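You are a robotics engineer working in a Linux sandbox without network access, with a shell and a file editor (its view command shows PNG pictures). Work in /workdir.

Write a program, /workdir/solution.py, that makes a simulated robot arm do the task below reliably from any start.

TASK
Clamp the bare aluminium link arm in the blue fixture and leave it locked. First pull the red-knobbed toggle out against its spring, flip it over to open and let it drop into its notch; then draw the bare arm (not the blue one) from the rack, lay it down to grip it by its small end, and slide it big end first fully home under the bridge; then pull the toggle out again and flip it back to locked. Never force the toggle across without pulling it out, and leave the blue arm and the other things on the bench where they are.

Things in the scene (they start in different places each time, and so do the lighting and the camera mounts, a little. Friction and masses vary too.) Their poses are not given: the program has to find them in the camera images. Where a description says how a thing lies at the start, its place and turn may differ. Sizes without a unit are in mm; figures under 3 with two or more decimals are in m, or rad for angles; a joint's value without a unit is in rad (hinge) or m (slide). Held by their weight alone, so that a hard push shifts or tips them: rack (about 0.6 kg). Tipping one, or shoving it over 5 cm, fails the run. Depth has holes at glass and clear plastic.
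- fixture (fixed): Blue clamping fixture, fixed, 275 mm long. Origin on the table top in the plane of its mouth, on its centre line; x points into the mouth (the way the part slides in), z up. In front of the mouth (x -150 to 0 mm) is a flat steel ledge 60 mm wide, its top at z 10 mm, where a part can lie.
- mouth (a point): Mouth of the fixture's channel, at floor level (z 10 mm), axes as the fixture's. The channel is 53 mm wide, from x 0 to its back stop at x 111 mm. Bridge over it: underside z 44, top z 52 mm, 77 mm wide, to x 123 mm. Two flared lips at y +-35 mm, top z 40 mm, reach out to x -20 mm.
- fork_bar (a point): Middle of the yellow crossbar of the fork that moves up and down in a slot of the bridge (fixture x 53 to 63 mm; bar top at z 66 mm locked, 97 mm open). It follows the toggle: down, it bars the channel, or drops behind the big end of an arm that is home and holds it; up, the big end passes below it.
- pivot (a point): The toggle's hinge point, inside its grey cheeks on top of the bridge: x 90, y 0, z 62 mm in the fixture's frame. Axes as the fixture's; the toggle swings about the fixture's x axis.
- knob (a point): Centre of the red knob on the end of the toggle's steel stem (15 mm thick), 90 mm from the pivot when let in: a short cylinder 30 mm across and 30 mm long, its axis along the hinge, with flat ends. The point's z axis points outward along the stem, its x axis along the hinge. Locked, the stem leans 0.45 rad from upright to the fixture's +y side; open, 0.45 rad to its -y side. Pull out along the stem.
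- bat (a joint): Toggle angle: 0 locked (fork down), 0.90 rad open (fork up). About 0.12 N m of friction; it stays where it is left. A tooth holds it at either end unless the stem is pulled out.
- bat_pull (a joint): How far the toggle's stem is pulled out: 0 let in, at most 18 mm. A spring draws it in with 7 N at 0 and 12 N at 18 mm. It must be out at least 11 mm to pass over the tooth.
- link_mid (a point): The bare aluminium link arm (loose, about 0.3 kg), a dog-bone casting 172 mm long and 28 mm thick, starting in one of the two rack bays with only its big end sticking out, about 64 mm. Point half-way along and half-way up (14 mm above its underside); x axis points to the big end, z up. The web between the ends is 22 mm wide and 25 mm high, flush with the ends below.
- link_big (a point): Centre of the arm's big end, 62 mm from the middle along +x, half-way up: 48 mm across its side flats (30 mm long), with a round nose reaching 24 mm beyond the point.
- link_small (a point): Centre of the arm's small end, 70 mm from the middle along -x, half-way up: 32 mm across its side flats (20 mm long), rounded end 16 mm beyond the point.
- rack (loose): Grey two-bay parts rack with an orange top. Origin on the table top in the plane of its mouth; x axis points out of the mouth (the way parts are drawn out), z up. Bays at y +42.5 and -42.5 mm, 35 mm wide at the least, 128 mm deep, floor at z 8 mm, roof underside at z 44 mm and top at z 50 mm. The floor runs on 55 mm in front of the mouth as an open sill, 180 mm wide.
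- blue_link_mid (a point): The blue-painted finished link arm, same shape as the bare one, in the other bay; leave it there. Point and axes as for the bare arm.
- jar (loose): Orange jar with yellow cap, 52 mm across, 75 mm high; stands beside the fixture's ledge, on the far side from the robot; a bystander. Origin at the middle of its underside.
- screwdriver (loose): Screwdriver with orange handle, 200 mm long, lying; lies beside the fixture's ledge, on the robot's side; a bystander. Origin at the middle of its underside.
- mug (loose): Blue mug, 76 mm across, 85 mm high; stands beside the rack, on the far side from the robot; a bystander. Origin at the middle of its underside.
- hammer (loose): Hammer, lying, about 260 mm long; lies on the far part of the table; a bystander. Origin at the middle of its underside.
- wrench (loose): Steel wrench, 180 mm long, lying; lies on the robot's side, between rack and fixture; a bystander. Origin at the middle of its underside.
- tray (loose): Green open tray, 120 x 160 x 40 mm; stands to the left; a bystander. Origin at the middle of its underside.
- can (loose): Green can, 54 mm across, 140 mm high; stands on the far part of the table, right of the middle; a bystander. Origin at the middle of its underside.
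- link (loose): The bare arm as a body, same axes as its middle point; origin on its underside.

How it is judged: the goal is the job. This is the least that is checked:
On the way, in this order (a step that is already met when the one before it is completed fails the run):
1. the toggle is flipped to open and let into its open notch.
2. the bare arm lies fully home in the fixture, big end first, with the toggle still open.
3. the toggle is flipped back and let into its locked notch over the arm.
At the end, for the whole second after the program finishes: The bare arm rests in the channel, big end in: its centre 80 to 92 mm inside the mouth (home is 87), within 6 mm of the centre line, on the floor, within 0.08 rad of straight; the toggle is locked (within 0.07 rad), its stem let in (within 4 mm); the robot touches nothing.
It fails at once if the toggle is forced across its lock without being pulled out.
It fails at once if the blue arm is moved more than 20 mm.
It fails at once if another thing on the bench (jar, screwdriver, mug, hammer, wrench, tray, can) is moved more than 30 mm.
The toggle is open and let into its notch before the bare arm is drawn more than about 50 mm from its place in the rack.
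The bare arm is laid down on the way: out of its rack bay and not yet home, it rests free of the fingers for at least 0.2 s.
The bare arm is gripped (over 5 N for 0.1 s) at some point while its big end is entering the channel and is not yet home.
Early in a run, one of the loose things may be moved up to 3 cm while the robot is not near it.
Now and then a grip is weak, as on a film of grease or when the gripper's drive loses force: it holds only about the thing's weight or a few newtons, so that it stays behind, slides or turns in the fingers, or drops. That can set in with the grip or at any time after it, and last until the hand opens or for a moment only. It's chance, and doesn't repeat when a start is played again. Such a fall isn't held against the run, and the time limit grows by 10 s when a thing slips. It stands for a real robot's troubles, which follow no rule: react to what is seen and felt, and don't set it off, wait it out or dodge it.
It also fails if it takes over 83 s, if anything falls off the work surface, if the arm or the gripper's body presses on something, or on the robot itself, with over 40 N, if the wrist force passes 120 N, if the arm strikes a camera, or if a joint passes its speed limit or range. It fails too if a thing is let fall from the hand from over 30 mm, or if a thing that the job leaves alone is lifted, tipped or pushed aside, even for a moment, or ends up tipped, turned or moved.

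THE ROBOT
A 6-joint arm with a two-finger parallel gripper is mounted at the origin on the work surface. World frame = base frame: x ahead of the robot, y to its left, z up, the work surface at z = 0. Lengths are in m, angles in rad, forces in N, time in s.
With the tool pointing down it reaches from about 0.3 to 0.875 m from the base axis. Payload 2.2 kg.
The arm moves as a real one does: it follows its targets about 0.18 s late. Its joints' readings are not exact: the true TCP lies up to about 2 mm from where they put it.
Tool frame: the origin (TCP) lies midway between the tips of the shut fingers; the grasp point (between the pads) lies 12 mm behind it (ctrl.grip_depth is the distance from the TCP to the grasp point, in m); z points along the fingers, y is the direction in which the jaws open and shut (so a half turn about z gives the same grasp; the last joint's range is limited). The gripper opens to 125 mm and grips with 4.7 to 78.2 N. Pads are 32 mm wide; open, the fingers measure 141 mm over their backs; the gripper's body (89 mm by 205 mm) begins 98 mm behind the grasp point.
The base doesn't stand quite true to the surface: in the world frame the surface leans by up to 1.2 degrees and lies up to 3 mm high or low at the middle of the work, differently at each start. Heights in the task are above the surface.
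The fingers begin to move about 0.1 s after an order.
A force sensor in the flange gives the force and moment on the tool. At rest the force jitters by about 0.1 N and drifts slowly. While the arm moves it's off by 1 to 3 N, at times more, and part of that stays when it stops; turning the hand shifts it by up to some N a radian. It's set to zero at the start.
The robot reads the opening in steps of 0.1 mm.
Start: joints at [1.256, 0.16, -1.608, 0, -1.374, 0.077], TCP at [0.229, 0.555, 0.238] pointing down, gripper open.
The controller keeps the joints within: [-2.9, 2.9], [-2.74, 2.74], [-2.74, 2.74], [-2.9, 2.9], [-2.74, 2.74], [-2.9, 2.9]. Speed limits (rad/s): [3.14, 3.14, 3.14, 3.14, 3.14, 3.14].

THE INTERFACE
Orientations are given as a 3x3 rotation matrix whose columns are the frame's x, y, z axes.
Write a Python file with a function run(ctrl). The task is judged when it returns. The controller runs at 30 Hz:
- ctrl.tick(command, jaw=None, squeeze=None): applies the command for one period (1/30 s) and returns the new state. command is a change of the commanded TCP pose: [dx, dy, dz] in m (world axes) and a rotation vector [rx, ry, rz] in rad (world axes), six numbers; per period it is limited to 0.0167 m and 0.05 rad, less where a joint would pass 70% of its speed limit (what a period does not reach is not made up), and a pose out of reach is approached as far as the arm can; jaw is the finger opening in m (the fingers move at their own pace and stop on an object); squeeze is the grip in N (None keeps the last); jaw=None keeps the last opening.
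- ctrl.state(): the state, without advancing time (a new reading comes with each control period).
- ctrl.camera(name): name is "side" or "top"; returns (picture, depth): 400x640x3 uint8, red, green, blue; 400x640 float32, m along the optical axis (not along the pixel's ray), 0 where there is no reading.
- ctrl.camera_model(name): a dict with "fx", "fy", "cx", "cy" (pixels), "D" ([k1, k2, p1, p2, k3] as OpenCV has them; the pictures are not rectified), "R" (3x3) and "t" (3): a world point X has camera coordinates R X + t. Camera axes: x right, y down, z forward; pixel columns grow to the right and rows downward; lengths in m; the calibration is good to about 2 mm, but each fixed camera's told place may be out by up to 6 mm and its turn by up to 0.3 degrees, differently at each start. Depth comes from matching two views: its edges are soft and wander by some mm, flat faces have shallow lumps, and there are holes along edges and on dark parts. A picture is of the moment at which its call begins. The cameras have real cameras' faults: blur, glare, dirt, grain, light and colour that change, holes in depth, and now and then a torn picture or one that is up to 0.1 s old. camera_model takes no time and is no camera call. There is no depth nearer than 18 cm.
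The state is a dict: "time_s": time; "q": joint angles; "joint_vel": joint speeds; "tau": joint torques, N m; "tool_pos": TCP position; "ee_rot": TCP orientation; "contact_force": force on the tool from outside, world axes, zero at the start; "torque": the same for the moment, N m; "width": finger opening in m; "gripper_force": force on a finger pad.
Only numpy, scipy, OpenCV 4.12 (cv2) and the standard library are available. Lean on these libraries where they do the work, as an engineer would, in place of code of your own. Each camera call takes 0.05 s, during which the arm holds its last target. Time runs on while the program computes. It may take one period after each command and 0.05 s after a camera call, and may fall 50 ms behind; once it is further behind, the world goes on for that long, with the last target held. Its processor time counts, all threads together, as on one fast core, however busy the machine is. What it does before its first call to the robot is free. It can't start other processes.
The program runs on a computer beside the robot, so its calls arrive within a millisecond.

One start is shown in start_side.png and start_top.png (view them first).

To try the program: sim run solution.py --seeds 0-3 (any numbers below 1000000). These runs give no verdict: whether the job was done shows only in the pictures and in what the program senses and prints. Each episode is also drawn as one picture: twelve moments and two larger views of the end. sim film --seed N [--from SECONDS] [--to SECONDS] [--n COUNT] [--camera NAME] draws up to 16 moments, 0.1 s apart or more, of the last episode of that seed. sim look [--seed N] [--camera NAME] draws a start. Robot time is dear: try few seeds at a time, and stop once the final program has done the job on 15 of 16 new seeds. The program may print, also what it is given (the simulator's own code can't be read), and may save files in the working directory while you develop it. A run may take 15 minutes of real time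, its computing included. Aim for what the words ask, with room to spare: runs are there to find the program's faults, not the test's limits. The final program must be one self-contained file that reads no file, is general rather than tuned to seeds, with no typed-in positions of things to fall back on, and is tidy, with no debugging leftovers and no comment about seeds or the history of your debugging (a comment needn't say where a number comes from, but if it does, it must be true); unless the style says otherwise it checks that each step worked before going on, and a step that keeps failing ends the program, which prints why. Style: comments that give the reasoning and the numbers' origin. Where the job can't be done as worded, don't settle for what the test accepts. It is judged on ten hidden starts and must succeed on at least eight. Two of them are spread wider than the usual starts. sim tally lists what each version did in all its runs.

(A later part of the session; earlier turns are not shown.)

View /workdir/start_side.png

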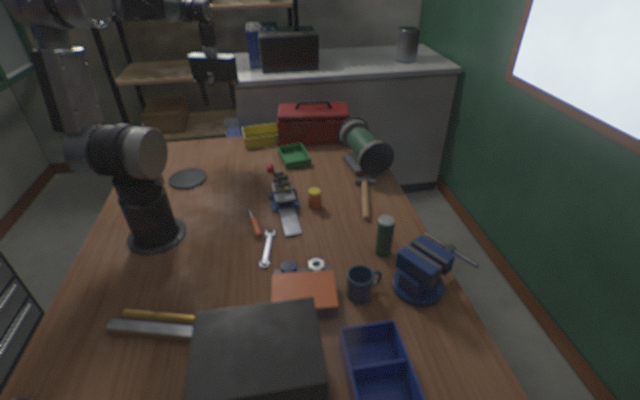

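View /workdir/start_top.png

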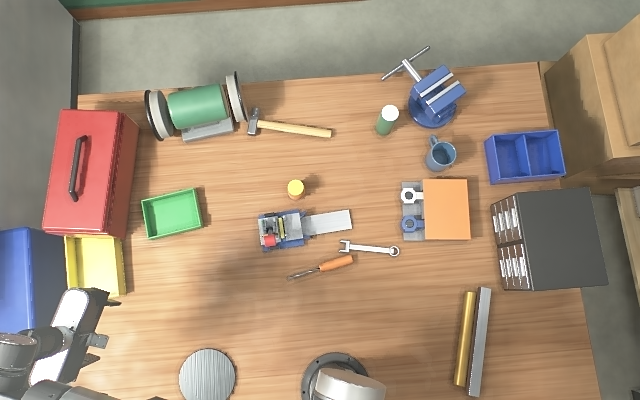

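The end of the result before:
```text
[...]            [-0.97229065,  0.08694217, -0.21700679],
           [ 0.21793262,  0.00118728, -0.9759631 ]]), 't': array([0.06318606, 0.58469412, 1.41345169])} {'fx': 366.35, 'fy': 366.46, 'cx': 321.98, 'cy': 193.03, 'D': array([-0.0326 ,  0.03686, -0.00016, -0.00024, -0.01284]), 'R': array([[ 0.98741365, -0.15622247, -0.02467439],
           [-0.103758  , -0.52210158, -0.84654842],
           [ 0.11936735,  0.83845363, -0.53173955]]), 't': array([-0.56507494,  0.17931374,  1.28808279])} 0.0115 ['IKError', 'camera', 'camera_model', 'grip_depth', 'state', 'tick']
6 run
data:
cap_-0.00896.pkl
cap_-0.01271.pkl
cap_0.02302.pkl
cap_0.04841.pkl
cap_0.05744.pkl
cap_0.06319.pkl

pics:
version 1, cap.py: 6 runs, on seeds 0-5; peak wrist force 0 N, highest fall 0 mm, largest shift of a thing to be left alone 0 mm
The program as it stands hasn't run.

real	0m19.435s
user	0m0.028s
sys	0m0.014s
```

```bash
cd /workdir; i=0; for k in 0.02302 0.04841 0.05744 -0.00896 -0.01271 0.06319; do mv data/cap_$k.pkl data/s$i.pkl; i=$((i+1)); done
cat > v1.py <<'E'
import numpy as np, pickle, cv2
rows=[];rows2=[]
for i in range(6):
    d=pickle.load(open(f'data/s{i}.pkl','rb'))
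    rows.append(d['top'][0][0][:,:,::-1]); rows2.append(d['side'][0][0][:,:,::-1])
g=lambda r:np.vstack([np.hstack(r[0:2]),np.hstack(r[2:4]),np.hstack(r[4:6])])
cv2.imwrite('a.png',g(rows));cv2.imwrite('b.png',g(rows2))
E
python3 v1.py
```

View /workdir/a.png

View /workdir/b.png

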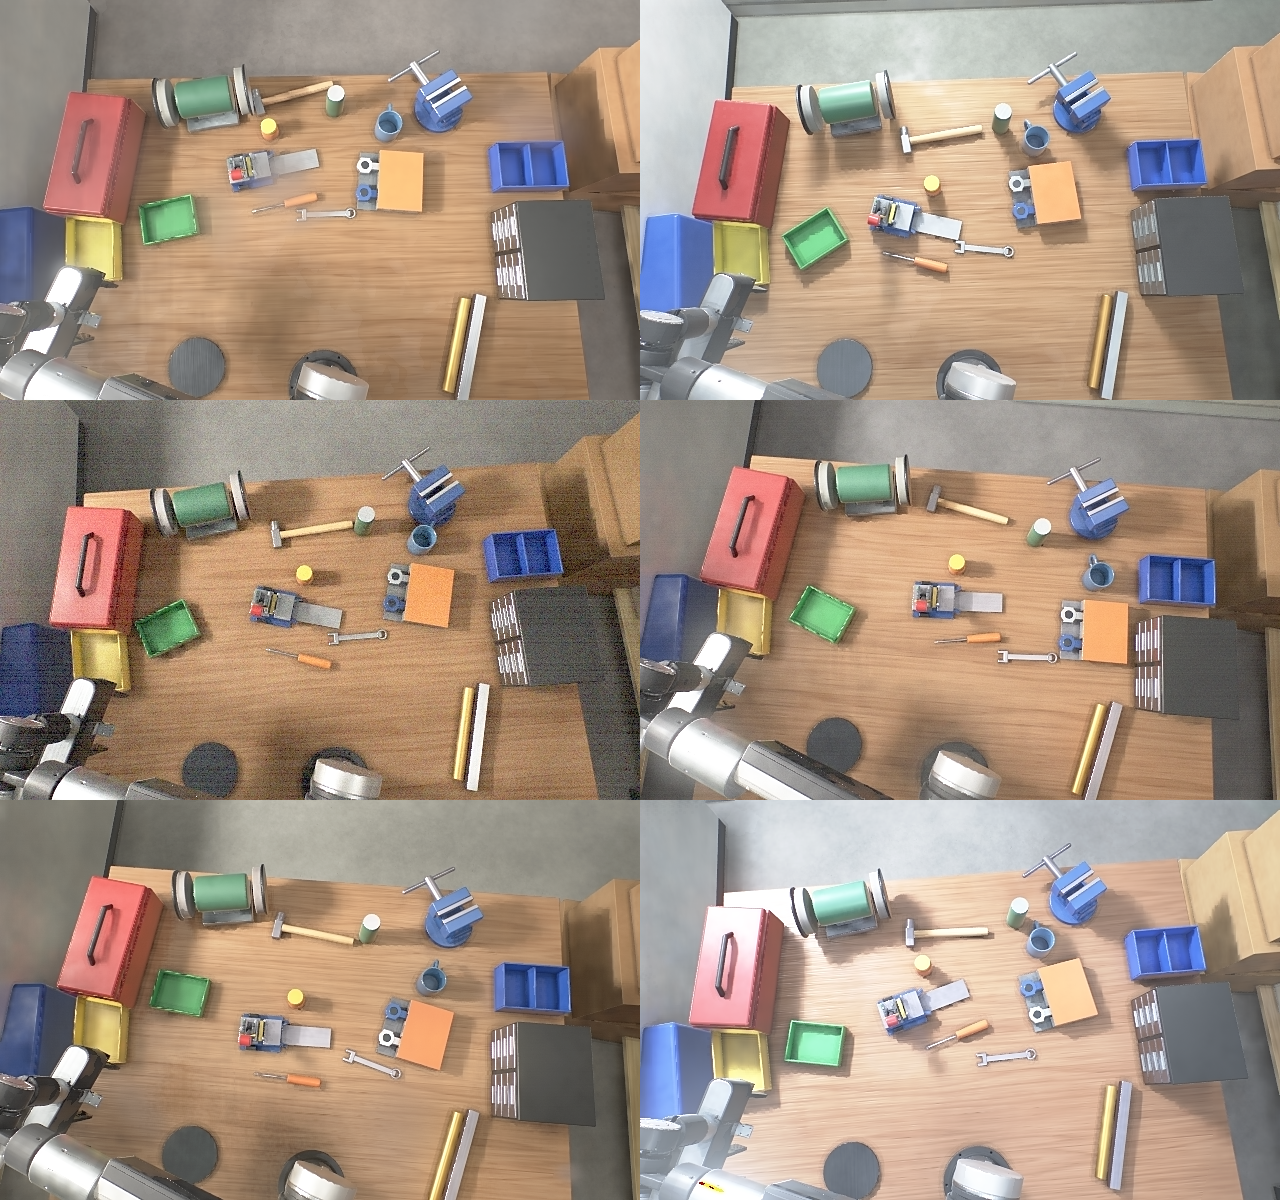

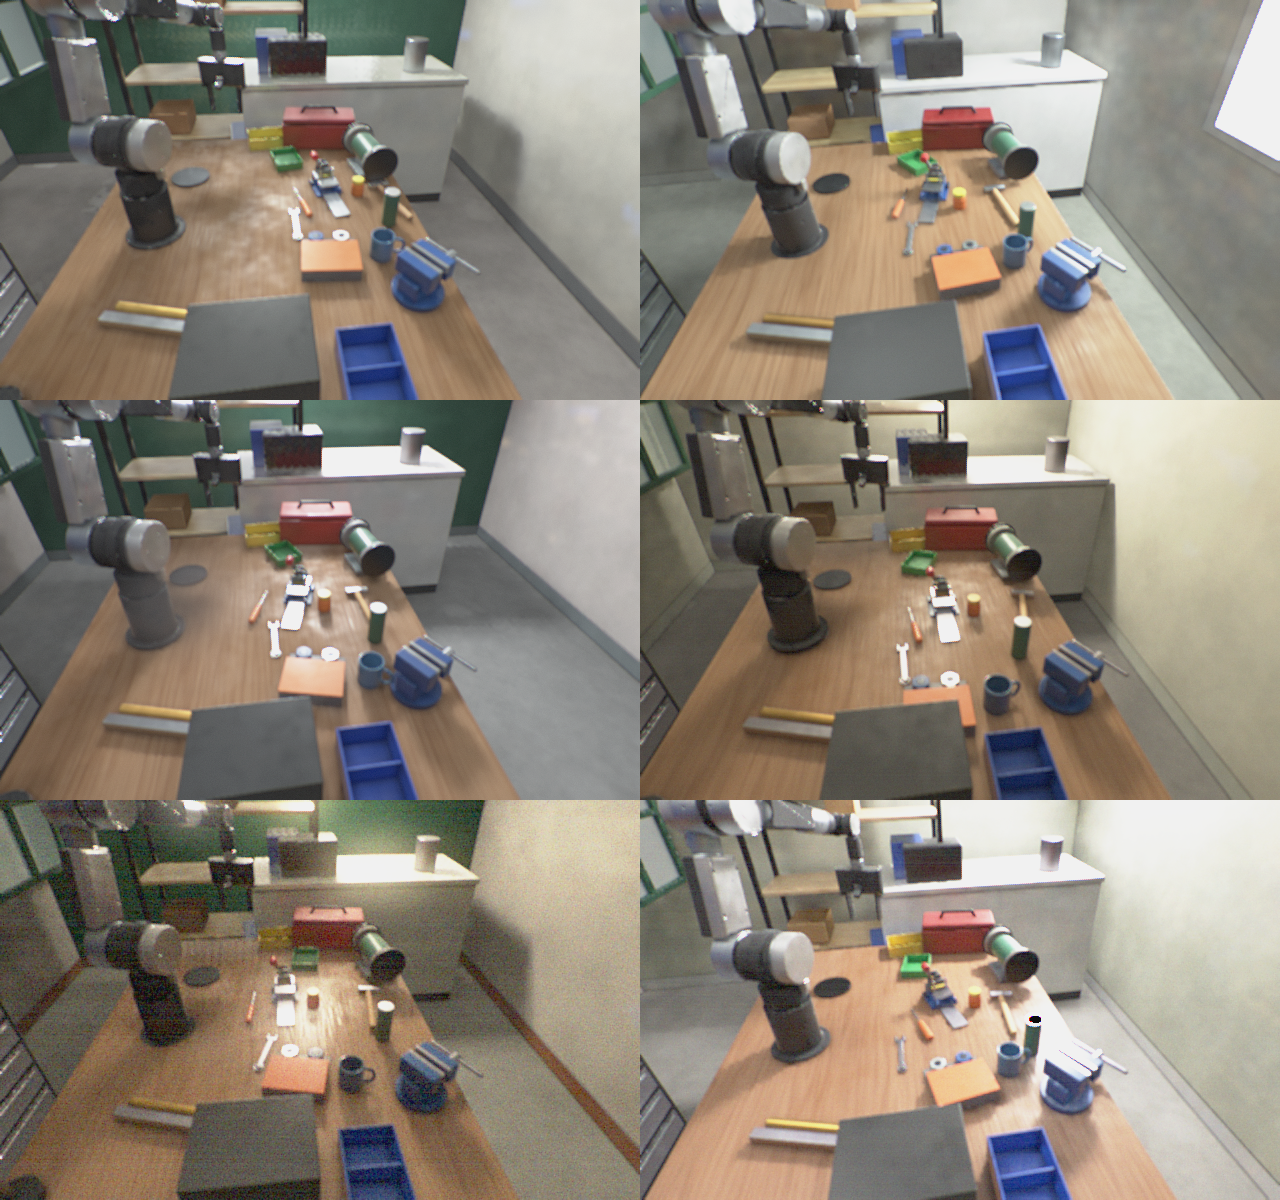

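```bash
cd /workdir; cat > v2.py <<'E'
import numpy as np, pickle, cv2
rows=[]
def cloud(dep,m):
    v,u=np.mgrid[:400,:640]
    K=np.array([[m['fx'],0,m['cx']],[0,m['fy'],m['cy']],[0,0,1]])
    n=cv2.undistortPoints(np.stack([u,v],-1).reshape(-1,1,2).astype(np.float32),K,m['D']).reshape(400,640,2)
    P=np.dstack([n*dep[...,None],dep]); return (P-m['t'])@m['R']
for i in range(6):
    d=pickle.load(open(f'data/s{i}.pkl','rb'))
    for c in ('side','top'):
        m=d[c+'_m']
        im=np.median([f[0] for f in d[c]],0).astype(np.uint8)
        D=np.array([f[1] for f in d[c]]); D[D==0]=np.nan; dep=np.nanmedian(D,0)
        W=cloud(np.nan_to_num(dep),m)
        ok=(abs(W[...,2])<.04)&(W[...,0]>.2)&(W[...,0]<.85)&(abs(W[...,1])<.45)
        for th in (.02,.01,.006,.004):
            A=np.c_[W[ok][:,:2]-[.55,0],np.ones(ok.sum())]; co=np.linalg.lstsq(A,W[ok][:,2],rcond=None)[0]
            H=W[...,2]-(W[...,0]-.55)*co[0]-W[...,1]*co[1]-co[2]; ok&=abs(H)<th
        print(i,c,co.round(4),H[ok].std().round(4),np.nanmedian(np.nanstd(D,0)[ok]).round(4),(-m['R'].T@m['t']).round(3))
    crop=lambda a:cv2.resize(a[130:280,210:500],None,fx=3.4,fy=3.4,interpolation=cv2.INTER_CUBIC)
    hm=cv2.applyColorMap(np.clip((H+.01)/.1*255,0,255).astype(np.uint8),cv2.COLORMAP_TURBO); hm[np.isnan(dep)]=0
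    rows.append(np.hstack([crop(im[:,:,::-1]),crop(hm)]))
cv2.imwrite('a.png',np.vstack(rows[:3]));cv2.imwrite('b.png',np.vstack(rows[3:]))
E
python3 v2.py 2>/dev/null
```

View /workdir/a.png

View /workdir/b.png

```text
0 side [-0.0029  0.014   0.003 ] 0.0018 0.003 [ 0.44  -1.08   0.813]
0 top [0.0008 0.0126 0.0099] 0.002 0.0033 [ 0.273 -0.003  1.499]
1 side [-0.0172 -0.0013 -0.0056] 0.0018 0.003 [ 0.453 -1.056  0.84 ]
1 top [-0.0175  0.0043 -0.0023] 0.002 0.0035 [0.28  0.026 1.522]
2 side [0.0077 0.0156 0.0028] 0.0017 0.0031 [ 0.433 -1.065  0.843]
2 top [0.0064 0.0136 0.0038] 0.002 0.0035 [0.261 0.02  1.521]
3 side [ 0.0229  0.0005 -0.0064] 0.0018 0.003 [ 0.403 -1.052  0.811]
3 top [ 0.019   0.0027 -0.0017] 0.002 0.0035 [0.25  0.016 1.515]
4 side [-0.0152  0.0002  0.0032] 0.0018 0.0032 [ 0.465 -1.081  0.86 ]
4 top [-0.0136 -0.0037  0.004 ] 0.002 0.0035 [0.274 0.017 1.527]
5 side [0.0021 0.0194 0.001 ] 0.0018 0.0031 [ 0.423 -1.075  0.823]
5 top [-0.002   0.0183 -0.0046] 0.002 0.0034 [0.266 0.01  1.508]
```

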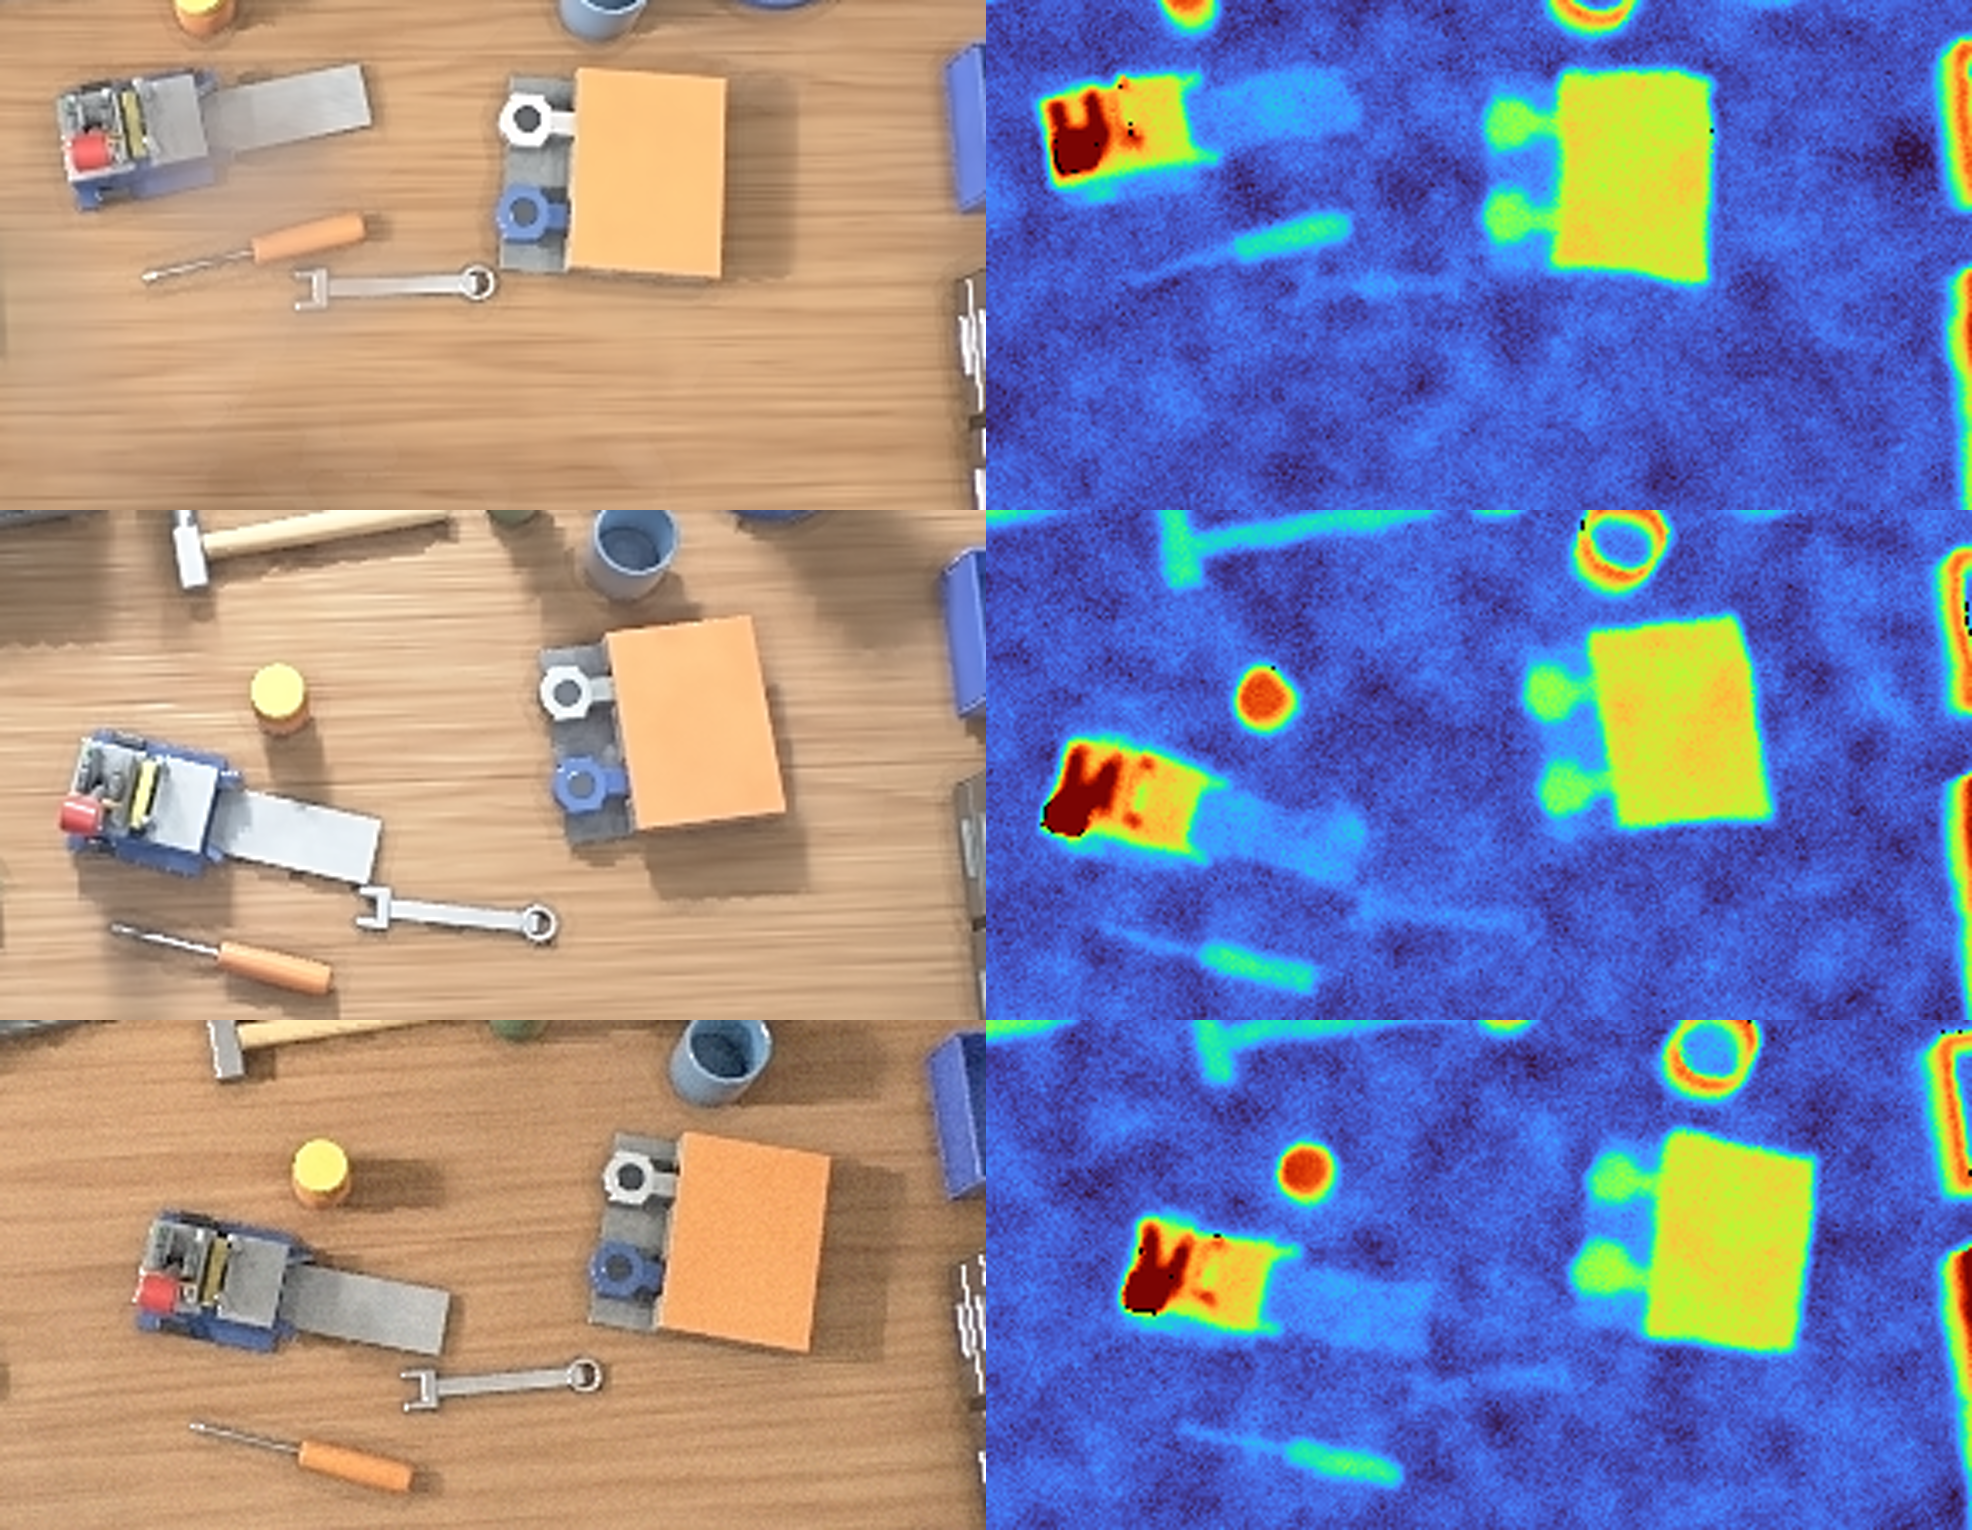

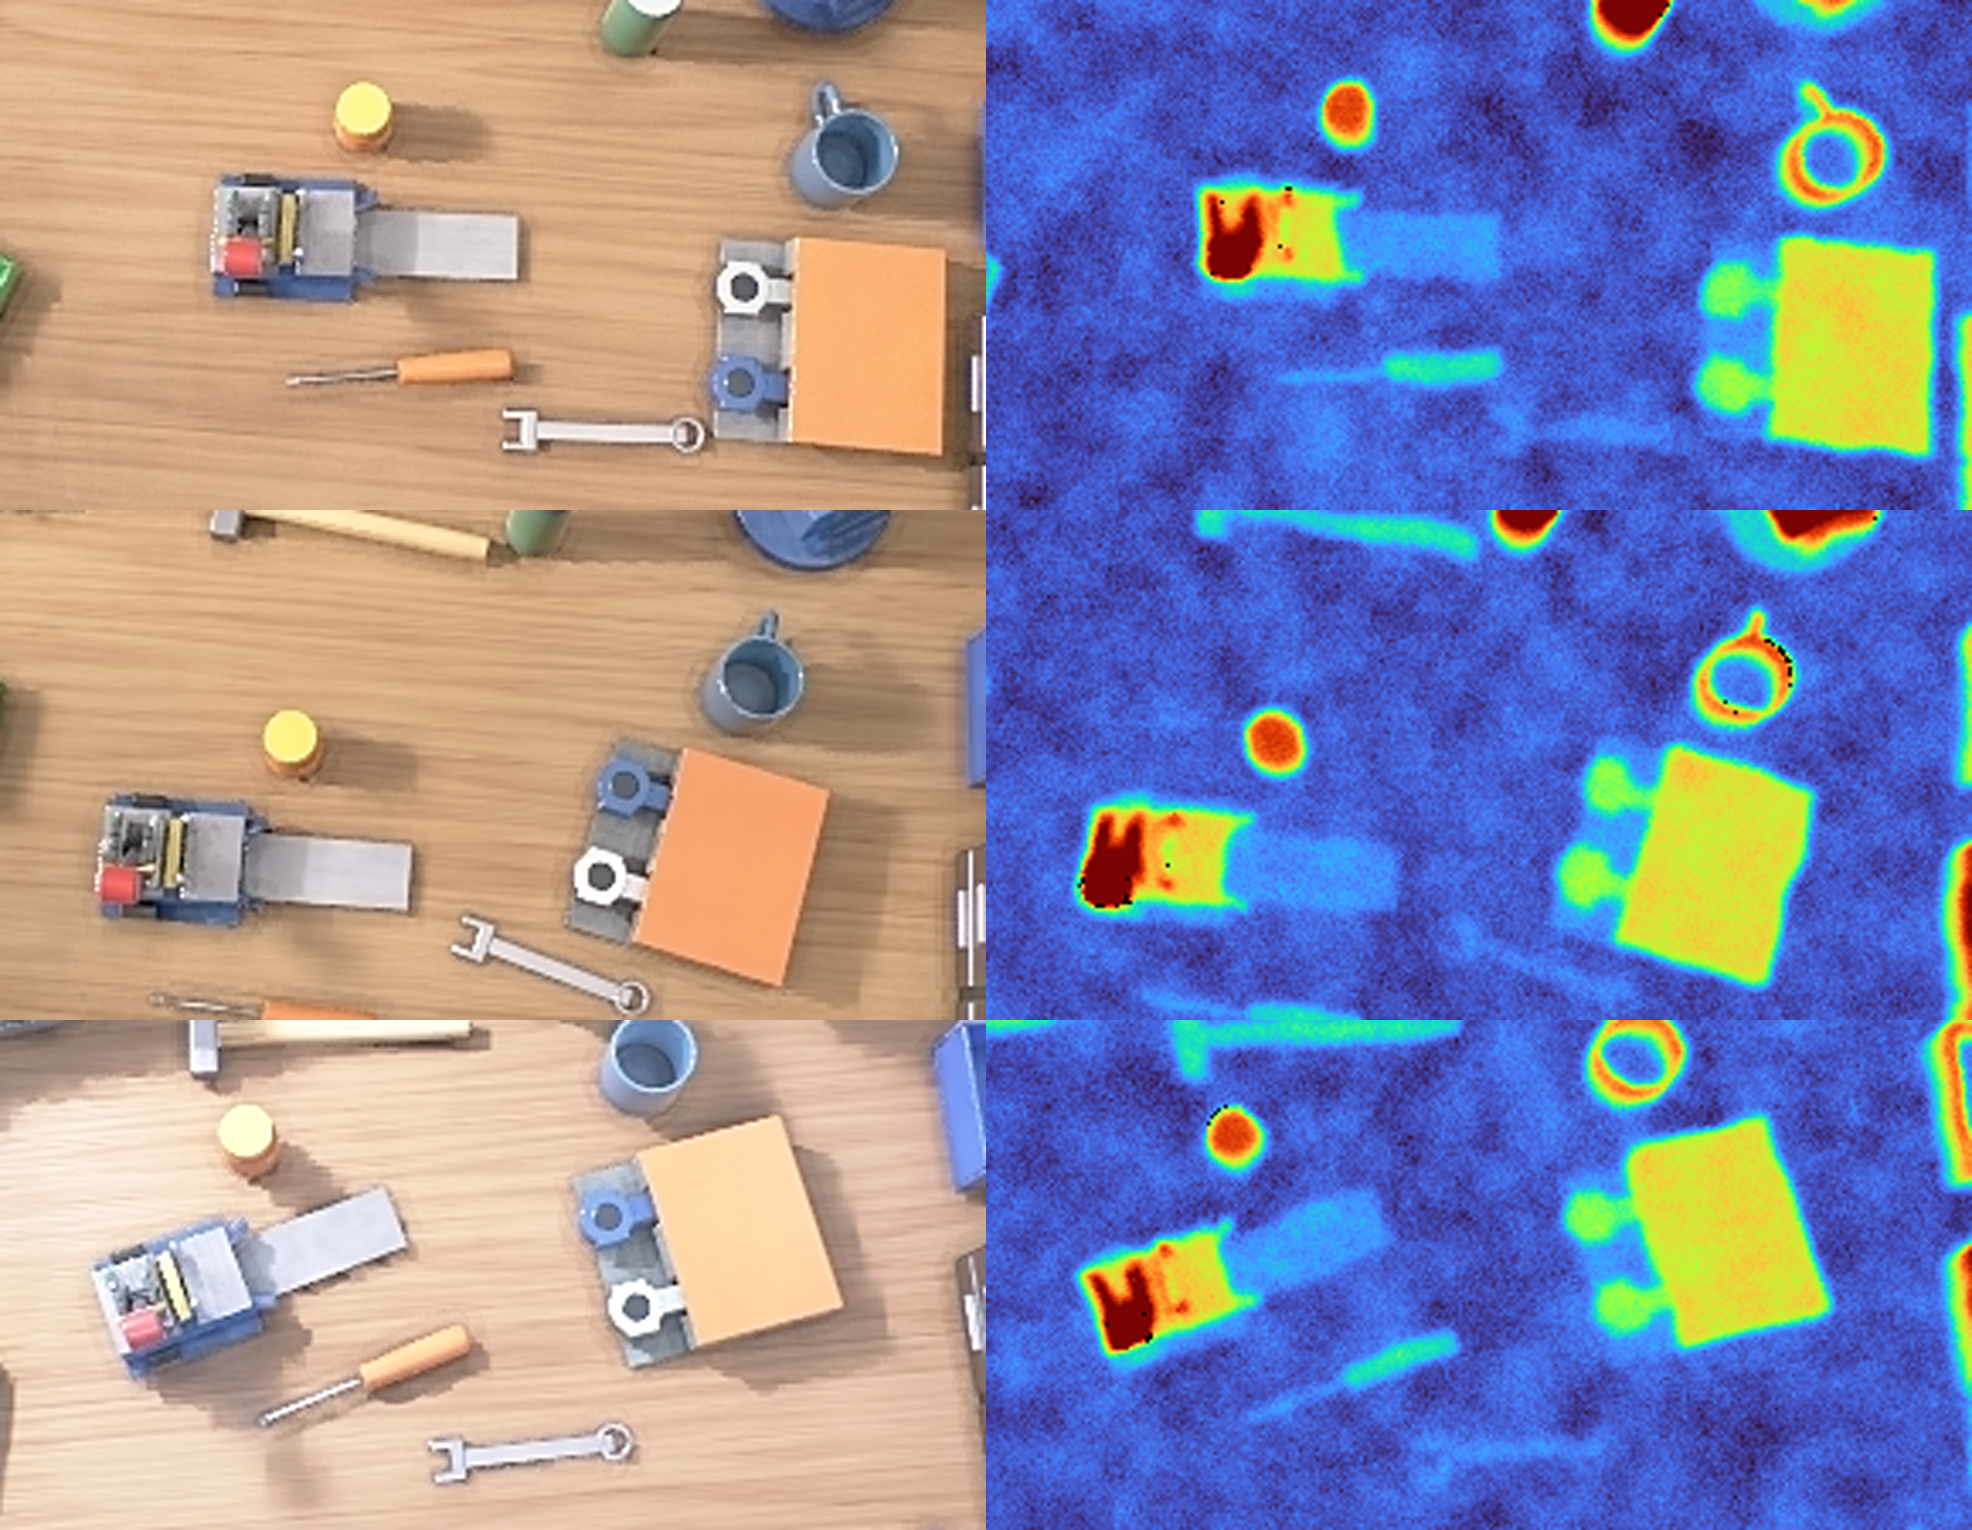

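```bash
cd /workdir; cat > vis.py <<'E'
import cv2
import numpy as np
from scipy import ndimage, optimize
from scipy.spatial.transform import Rotation

MM = 1e-3


def rot(axis, angle):
    return Rotation.from_euler(axis, angle).as_matrix()


class Frame:
    """A rigid pose: origin p and axes R, both in the parent frame."""

    def __init__(self, p=(0, 0, 0), R=np.eye(3)):
        self.p, self.R = np.array(p, float), np.array(R, float)

    @staticmethod
    def flat(x, y, yaw, z=0.0):
        c, s = np.cos(yaw), np.sin(yaw)
        return Frame((x, y, z), [[c, -s, 0], [s, c, 0], [0, 0, 1]])

    def __call__(self, points):
        return np.asarray(points, float) @ self.R.T + self.p

    def __matmul__(self, other):
        return Frame(self(other.p), self.R @ other.R)

    def inv(self):
        return Frame(-self.R.T @ self.p, self.R.T)

    def shifted(self, step):
        return Frame(self.p + step, self.R)

    @property
    def yaw(self):
        return np.arctan2(self.R[1, 0], self.R[0, 0])


class Failure(Exception):
    """A step that cannot be made to work; ends the program."""


# ---------------------------------------------------------------- geometry
# From the task's description unless noted.
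LEDGE_Z = 10 * MM
PIVOT = np.array([90, 0, 62]) * MM
STEM = 90 * MM
LOCKED, OPEN = 0.45, -0.45          # lean of the stem towards the fixture's +y
BIG_X, SMALL_X = 62 * MM, -70 * MM  # the link's ends, from its middle
HALF_LINK = 86 * MM
HOME_X = 111 * MM - HALF_LINK       # the link's middle, nose on the back stop
BAY_Y = 42.5 * MM
RACK_FLOOR = 8 * MM


def knob_centre(lean, pull=0.0):
    return PIVOT + (STEM + pull) * np.array([0, np.sin(lean), np.cos(lean)])


def line(a, b, z):
    """Points every 3 mm (a pixel) on a level edge, with its normal. In mm."""
    a, b = np.array(a, float), np.array(b, float)
    length = np.linalg.norm(b - a)
    xy = np.linspace(a, b, int(length / 3) + 2)
    normal = np.array([b[1] - a[1], a[0] - b[0], 0]) / length
    return np.c_[xy, np.full(len(xy), z)] * MM, np.tile(normal, (len(xy), 1))


def arc(x, radius, z, start=-np.pi, stop=np.pi):
    """The same for an arc about (x, 0)."""
    a = np.linspace(start, stop, int(radius * (stop - start) / 3) + 2)
    normal = np.c_[np.cos(a), np.sin(a), np.zeros(len(a))]
    return (normal * radius + [x, 0, z]) * MM, normal


def patch(x0, x1, y0, y1, z):
    """Points every 5 mm on a level face. In mm."""
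    x, y = np.mgrid[x0:x1 + 1:5, y0:y1 + 1:5].reshape(2, -1)
    return np.c_[x, y, np.full(len(x), z)] * MM


FIXTURE_FACES = np.vstack([patch(5, 45, -30, 30, 52), patch(-140, -30, -25, 25, 10),
                           patch(5, 45, -62, -52, 4), patch(5, 45, 52, 62, 4)])
FIXTURE_EDGES = [line((-146, 30), (-30, 30), 10), line((-146, -30), (-30, -30), 10),
                 line((-150, -26), (-150, 26), 10), line((0, -22), (0, 22), 52),
                 line((4, 38.5), (45, 38.5), 52), line((4, -38.5), (45, -38.5), 52)]
RACK_FACES = np.vstack([patch(-120, -10, -80, 80, 50), patch(30, 50, 32, 52, 36),
                        patch(30, 50, -52, -32, 36), patch(15, 45, -10, 10, 8)])
RACK_EDGES = [line((0, -85), (0, 85), 50), line((-134, -85), (-134, 85), 50),
              line((-129, 90), (-5, 90), 50), line((-129, -90), (-5, -90), 50)]


class Camera:
    """The top camera, and the bench frame (z = 0 on the surface) as it sees it."""

    def __init__(self, ctrl):
        self.ctrl = ctrl
        m = ctrl.camera_model("top")
        self.K = np.array([[m["fx"], 0, m["cx"]], [0, m["fy"], m["cy"]], [0, 0, 1]])
        self.D = np.asarray(m["D"], float)
        self.in_world = Frame(m["t"], m["R"]).inv()
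        v, u = np.mgrid[:400, :640]
        self.rays = np.dstack([u, v, np.ones_like(u)]) @ np.linalg.inv(self.K).T
        self.maps = cv2.initUndistortRectifyMap(self.K, self.D, None, self.K, (640, 400), cv2.CV_32FC1)
        self.bench = None

    def look(self, shots=3):
        pictures, depths = zip(*[self.ctrl.camera("top") for _ in range(shots)])
        rgb = np.sort(pictures, axis=0)[shots // 2]
        depth = np.sum(depths, axis=0) / np.maximum(np.count_nonzero(depths, axis=0), 1)
        rgb = cv2.remap(rgb, *self.maps, cv2.INTER_LINEAR)
        depth = cv2.remap(depth, *self.maps, cv2.INTER_NEAREST)
        if self.bench is None:
            self.bench = self.fit_bench(self.in_world((self.rays * depth[..., None])[::3, ::3]))
        return View(self.K, self.bench.inv() @ self.in_world, rgb, self.rays, depth)

    @staticmethod
    def fit_bench(cloud):
        x, y, z = cloud.reshape(-1, 3).T
        keep = (np.abs(z) < 0.04) & (x > 0.15) & (np.hypot(x, y) < 0.9)
        A, z = np.c_[x, y, np.ones_like(x)][keep], z[keep]
        plane = np.array([0, 0, np.median(z)])
        for band in (20, 12, 8, 6, 5):
            near = np.abs(A @ plane - z) < band * MM
            plane = np.linalg.lstsq(A[near], z[near], rcond=None)[0]
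        return Frame((0, 0, plane[2]), Rotation.from_rotvec([plane[1], -plane[0], 0]).as_matrix())


class View:
    """One look: colour and bench-frame position of each pixel."""

    def __init__(self, K, pose, rgb, rays, depth):
        self.K, self.pose, self.rgb = K, pose, rgb
        self.to_camera = pose.inv()
        self.xyz = pose(rays * depth[..., None])
        self.height = np.where(depth > 0, self.xyz[..., 2], np.nan)
        self.hsv = cv2.cvtColor(cv2.blur(rgb, (3, 3)), cv2.COLOR_RGB2HSV)
        self.lab = cv2.GaussianBlur(cv2.cvtColor(rgb.astype(np.float32) / 255, cv2.COLOR_RGB2Lab), (0, 0), 0.6)

    def pixels(self, points):
        uvw = self.to_camera(points) @ self.K.T
        return uvw[..., :2] / uvw[..., 2:]

    def at_height(self, pixel, z):
        ray = self.pose.R @ np.linalg.solve(self.K, [*pixel, 1])
        return self.pose.p + ray * (z - self.pose.p[2]) / ray[2]

    def sample(self, image, points):
        uv = self.pixels(points).astype(np.float32)
        out = cv2.remap(image, uv.reshape(-1, uv.shape[-2], 2), None, cv2.INTER_LINEAR, borderMode=cv2.BORDER_REPLICATE)
        return out.reshape(uv.shape[:-1] + image.shape[2:])

    def misfit(self, points):
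        """Mean height error of model points, each capped so clutter cannot dominate."""
        error = np.abs(self.sample(self.height, points) - points[:, 2])
        return np.fmin(error, 20 * MM).mean()

    def fit_edges(self, guess, edges, reach=6 * MM, turn=0.06):
        points, normals = (np.vstack(part) for part in zip(*edges))
        sides = np.array([points + 2.5 * MM * normals, points - 2.5 * MM * normals])
        starts = np.cumsum([0] + [len(e[0]) for e in edges[:-1]])
        centre = points.mean(axis=0) * [1, 1, 0]
        grid = np.linspace(-1, 1, 7)
        for scale in (1, 0.35, 0.12):
            shifts = scale * reach * np.array([(x, y, 0) for x in grid for y in grid])
            best = (-1, None)
            for angle in scale * turn * grid:
                pose = guess @ Frame.flat(*centre[:2], angle) @ Frame(-centre)
                a, b = (self.sample(self.lab, pose(s) + shifts[:, None]) for s in sides)
                step = np.add.reduceat((a - b) * [0.4, 1, 1], starts, axis=1)
                score = np.linalg.norm(step, axis=2).sum(axis=1) / len(points)
                if score.max() > best[0]:
                    best = score.max(), pose.shifted(shifts[score.argmax()])
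            guess = best[1]
        return guess

    def blobs(self, mask, least, most):
        count, labels, stats, _ = cv2.connectedComponentsWithStats(mask.astype(np.uint8))
        return [labels == i for i in range(1, count) if least <= stats[i, cv2.CC_STAT_AREA] <= most]

    def knobs(self):
        """Pixel centres of knob-sized red spots at about the knob's height."""
        a, b = self.lab[..., 1], self.lab[..., 2]
        red = (a > 22) & (b < 1.0 * a) & (b > -0.4 * a)
        return [ndimage.center_of_mass(blob)[::-1] for blob in self.blobs(red, 40, 260)
                if 0.12 < np.median(np.nan_to_num(self.height[blob])) < 0.20]

    def find_fixture(self):
        local = knob_centre(LOCKED)
        guesses = []
        for pixel in self.knobs():
            x, y, _ = self.at_height(pixel, local[2])
            guesses += [Frame.flat(x, y, yaw) @ Frame(-local * [1, 1, 0]) for yaw in np.arange(0, 2 * np.pi, 0.03)]
        return self.best_fit(guesses, FIXTURE_FACES, FIXTURE_EDGES)

    def find_rack(self):
        level = (np.abs(self.height - 50 * MM) < 10 * MM) & (self.lab[..., 2] > 12)
        level = cv2.morphologyEx(level.astype(np.uint8), cv2.MORPH_CLOSE, np.ones((3, 3)))
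        level = cv2.morphologyEx(level, cv2.MORPH_OPEN, np.ones((7, 7)))
        guesses = []
        for blob in self.blobs(level, 1500, 4000):
            (x, y), _, angle = cv2.minAreaRect(self.xyz[blob & (self.height < 0.06)][:, :2].astype(np.float32))
            guesses += [Frame.flat(x, y, np.radians(angle + 90 * k)) @ Frame((67 * MM, 0, 0)) for k in range(4)]
        return self.best_fit(guesses, RACK_FACES, RACK_EDGES)

    def best_fit(self, guesses, faces, edges):
        if not guesses:
            return None
        pose = min(guesses, key=lambda g: self.misfit(g(faces)))
        g = pose
        for _ in range(2):
            pose = self.fit_edges(pose, edges)
        print('   fit', ((g.inv()@pose).p*1e3).round(1), round((g.inv()@pose).yaw,3), round(self.misfit(pose(faces))*1e3,1))
        return pose if self.misfit(pose(faces)) < 7 * MM else None
E
cat > off.py <<'E'
import pickle,numpy as np,cv2
class Fake:
    def __init__(s,f): s.d=pickle.load(open(f,'rb')); s.i=0
    def camera_model(s,n): return s.d[n+'_m']
    def camera(s,n): s.i+=1; return s.d[n][s.i%len(s.d[n])]
def ortho(v,F,x0,x1,y0,y1,z,k=3):
    y,x=np.mgrid[y1:y0:-1/k,x0:x1:1/k]
    uv=v.pixels(F(np.dstack([x,y,np.full(x.shape,z)])*1e-3)).astype(np.float32)
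    return cv2.remap(v.rgb[:,:,::-1].copy(),uv,None,cv2.INTER_CUBIC)
def mark(im,edges,x0,y1,z,k=3):
    for p,_ in edges:
        for q in p*1e3:
            if abs(q[2]-z)<4: cv2.circle(im,(int(round((q[0]-x0)*k)),int(round((y1-q[1])*k))),1,(0,255,0),-1)
    return im
E
cat > v3.py <<'E'
from vis import *; from off import *; import time
rows=[]
for i in range(6):
    c=Camera(Fake(f'data/s{i}.pkl')); t=time.process_time(); v=c.look(5); t1=time.process_time(); F=v.find_fixture(); t2=time.process_time();R=v.find_rack()
    print(i,F.p.round(3),round(F.yaw,3),R.p.round(3),round(R.yaw,3),np.diff([t,t1,t2,time.process_time()]).round(2))
    k=knob_centre(LOCKED); print('  knob',[((F.inv()(v.at_height(p,k[2]))-k)*1e3).round(1) for p in v.knobs()], 'rack in fix',(F.inv()@R).p.round(3))
    rows.append(np.hstack([mark(ortho(v,F,-170,10,-50,50,10),FIXTURE_EDGES,-170,50,10),mark(ortho(v,F,-30,140,-50,50,52),FIXTURE_EDGES,-30,50,52),cv2.resize(mark(ortho(v,R,-150,80,-100,100,50),RACK_EDGES,-150,100,50),None,fx=.5,fy=.5,interpolation=cv2.INTER_AREA),np.rot90(ortho(v,R,-20,80,-100,100,36))]))
cv2.imwrite('a.png',np.vstack(rows))
E
python3 v3.py
```

View /workdir/a.png

```text
   fit [-0.2  2.6  0. ] -0.02 2.9
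   fit [ 2.  -1.2  0. ] -0.02 2.1
0 [0.645 0.154 0.   ] 1.75 [ 0.592 -0.172  0.   ] 1.476 [0.15 0.04 0.04]
  knob [array([-0.6, -0.8,  0. ])] rack in fix [-0.312  0.11   0.   ]
   fit [-3.2 -1.8  0. ] -0.031 2.8
   fit [-0.3  4.1  0. ] 0.047 2.0
1 [0.478 0.168 0.   ] 1.319 [ 0.537 -0.2    0.   ] 1.658 [0.05 0.04 0.04]
  knob [array([1.9, 4.6, 0. ])] rack in fix [-0.342 -0.149  0.   ]
   fit [-1.2  1.3  0. ] -0.007 2.8
   fit [ 0.7 -0.1  0. ] -0.025 1.9
2 [0.516 0.093 0.   ] 1.313 [ 0.543 -0.259  0.   ] 1.323 [0.05 0.04 0.04]
  knob [array([ 0.9, -0.7,  0. ])] rack in fix [-0.333 -0.116  0.   ]
   fit [-0.6  2.7  0. ] -0.005 2.8
   fit [0.9 1.4 0. ] 0.007 1.7
3 [0.514 0.04  0.   ] 1.615 [ 0.453 -0.351  0.   ] 1.561 [0.05 0.04 0.04]
  knob [array([ 0.4, -2.3,  0. ])] rack in fix [-0.388  0.079  0.   ]
   fit [0.2 0.  0. ] 0.012 2.8
   fit [0.4 3.2 0. ] 0.032 1.7
4 [0.423 0.125 0.   ] 1.572 [ 0.465 -0.24   0.   ] 1.341 [0.04 0.04 0.04]
  knob [array([ 0.2, -1.1,  0. ])] rack in fix [-0.365 -0.041  0.   ]
   fit [ 0.5 -0.5  0. ] -0.009 2.6
   fit [ 0.9 -1.   0. ] -0.002 1.5
5 [0.526 0.13  0.   ] 1.851 [ 0.51 -0.25  0.  ] 1.747 [0.04 0.04 0.04]
  knob [array([-0.9,  1.3,  0. ])] rack in fix [-0.36  0.12  0.  ]
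```

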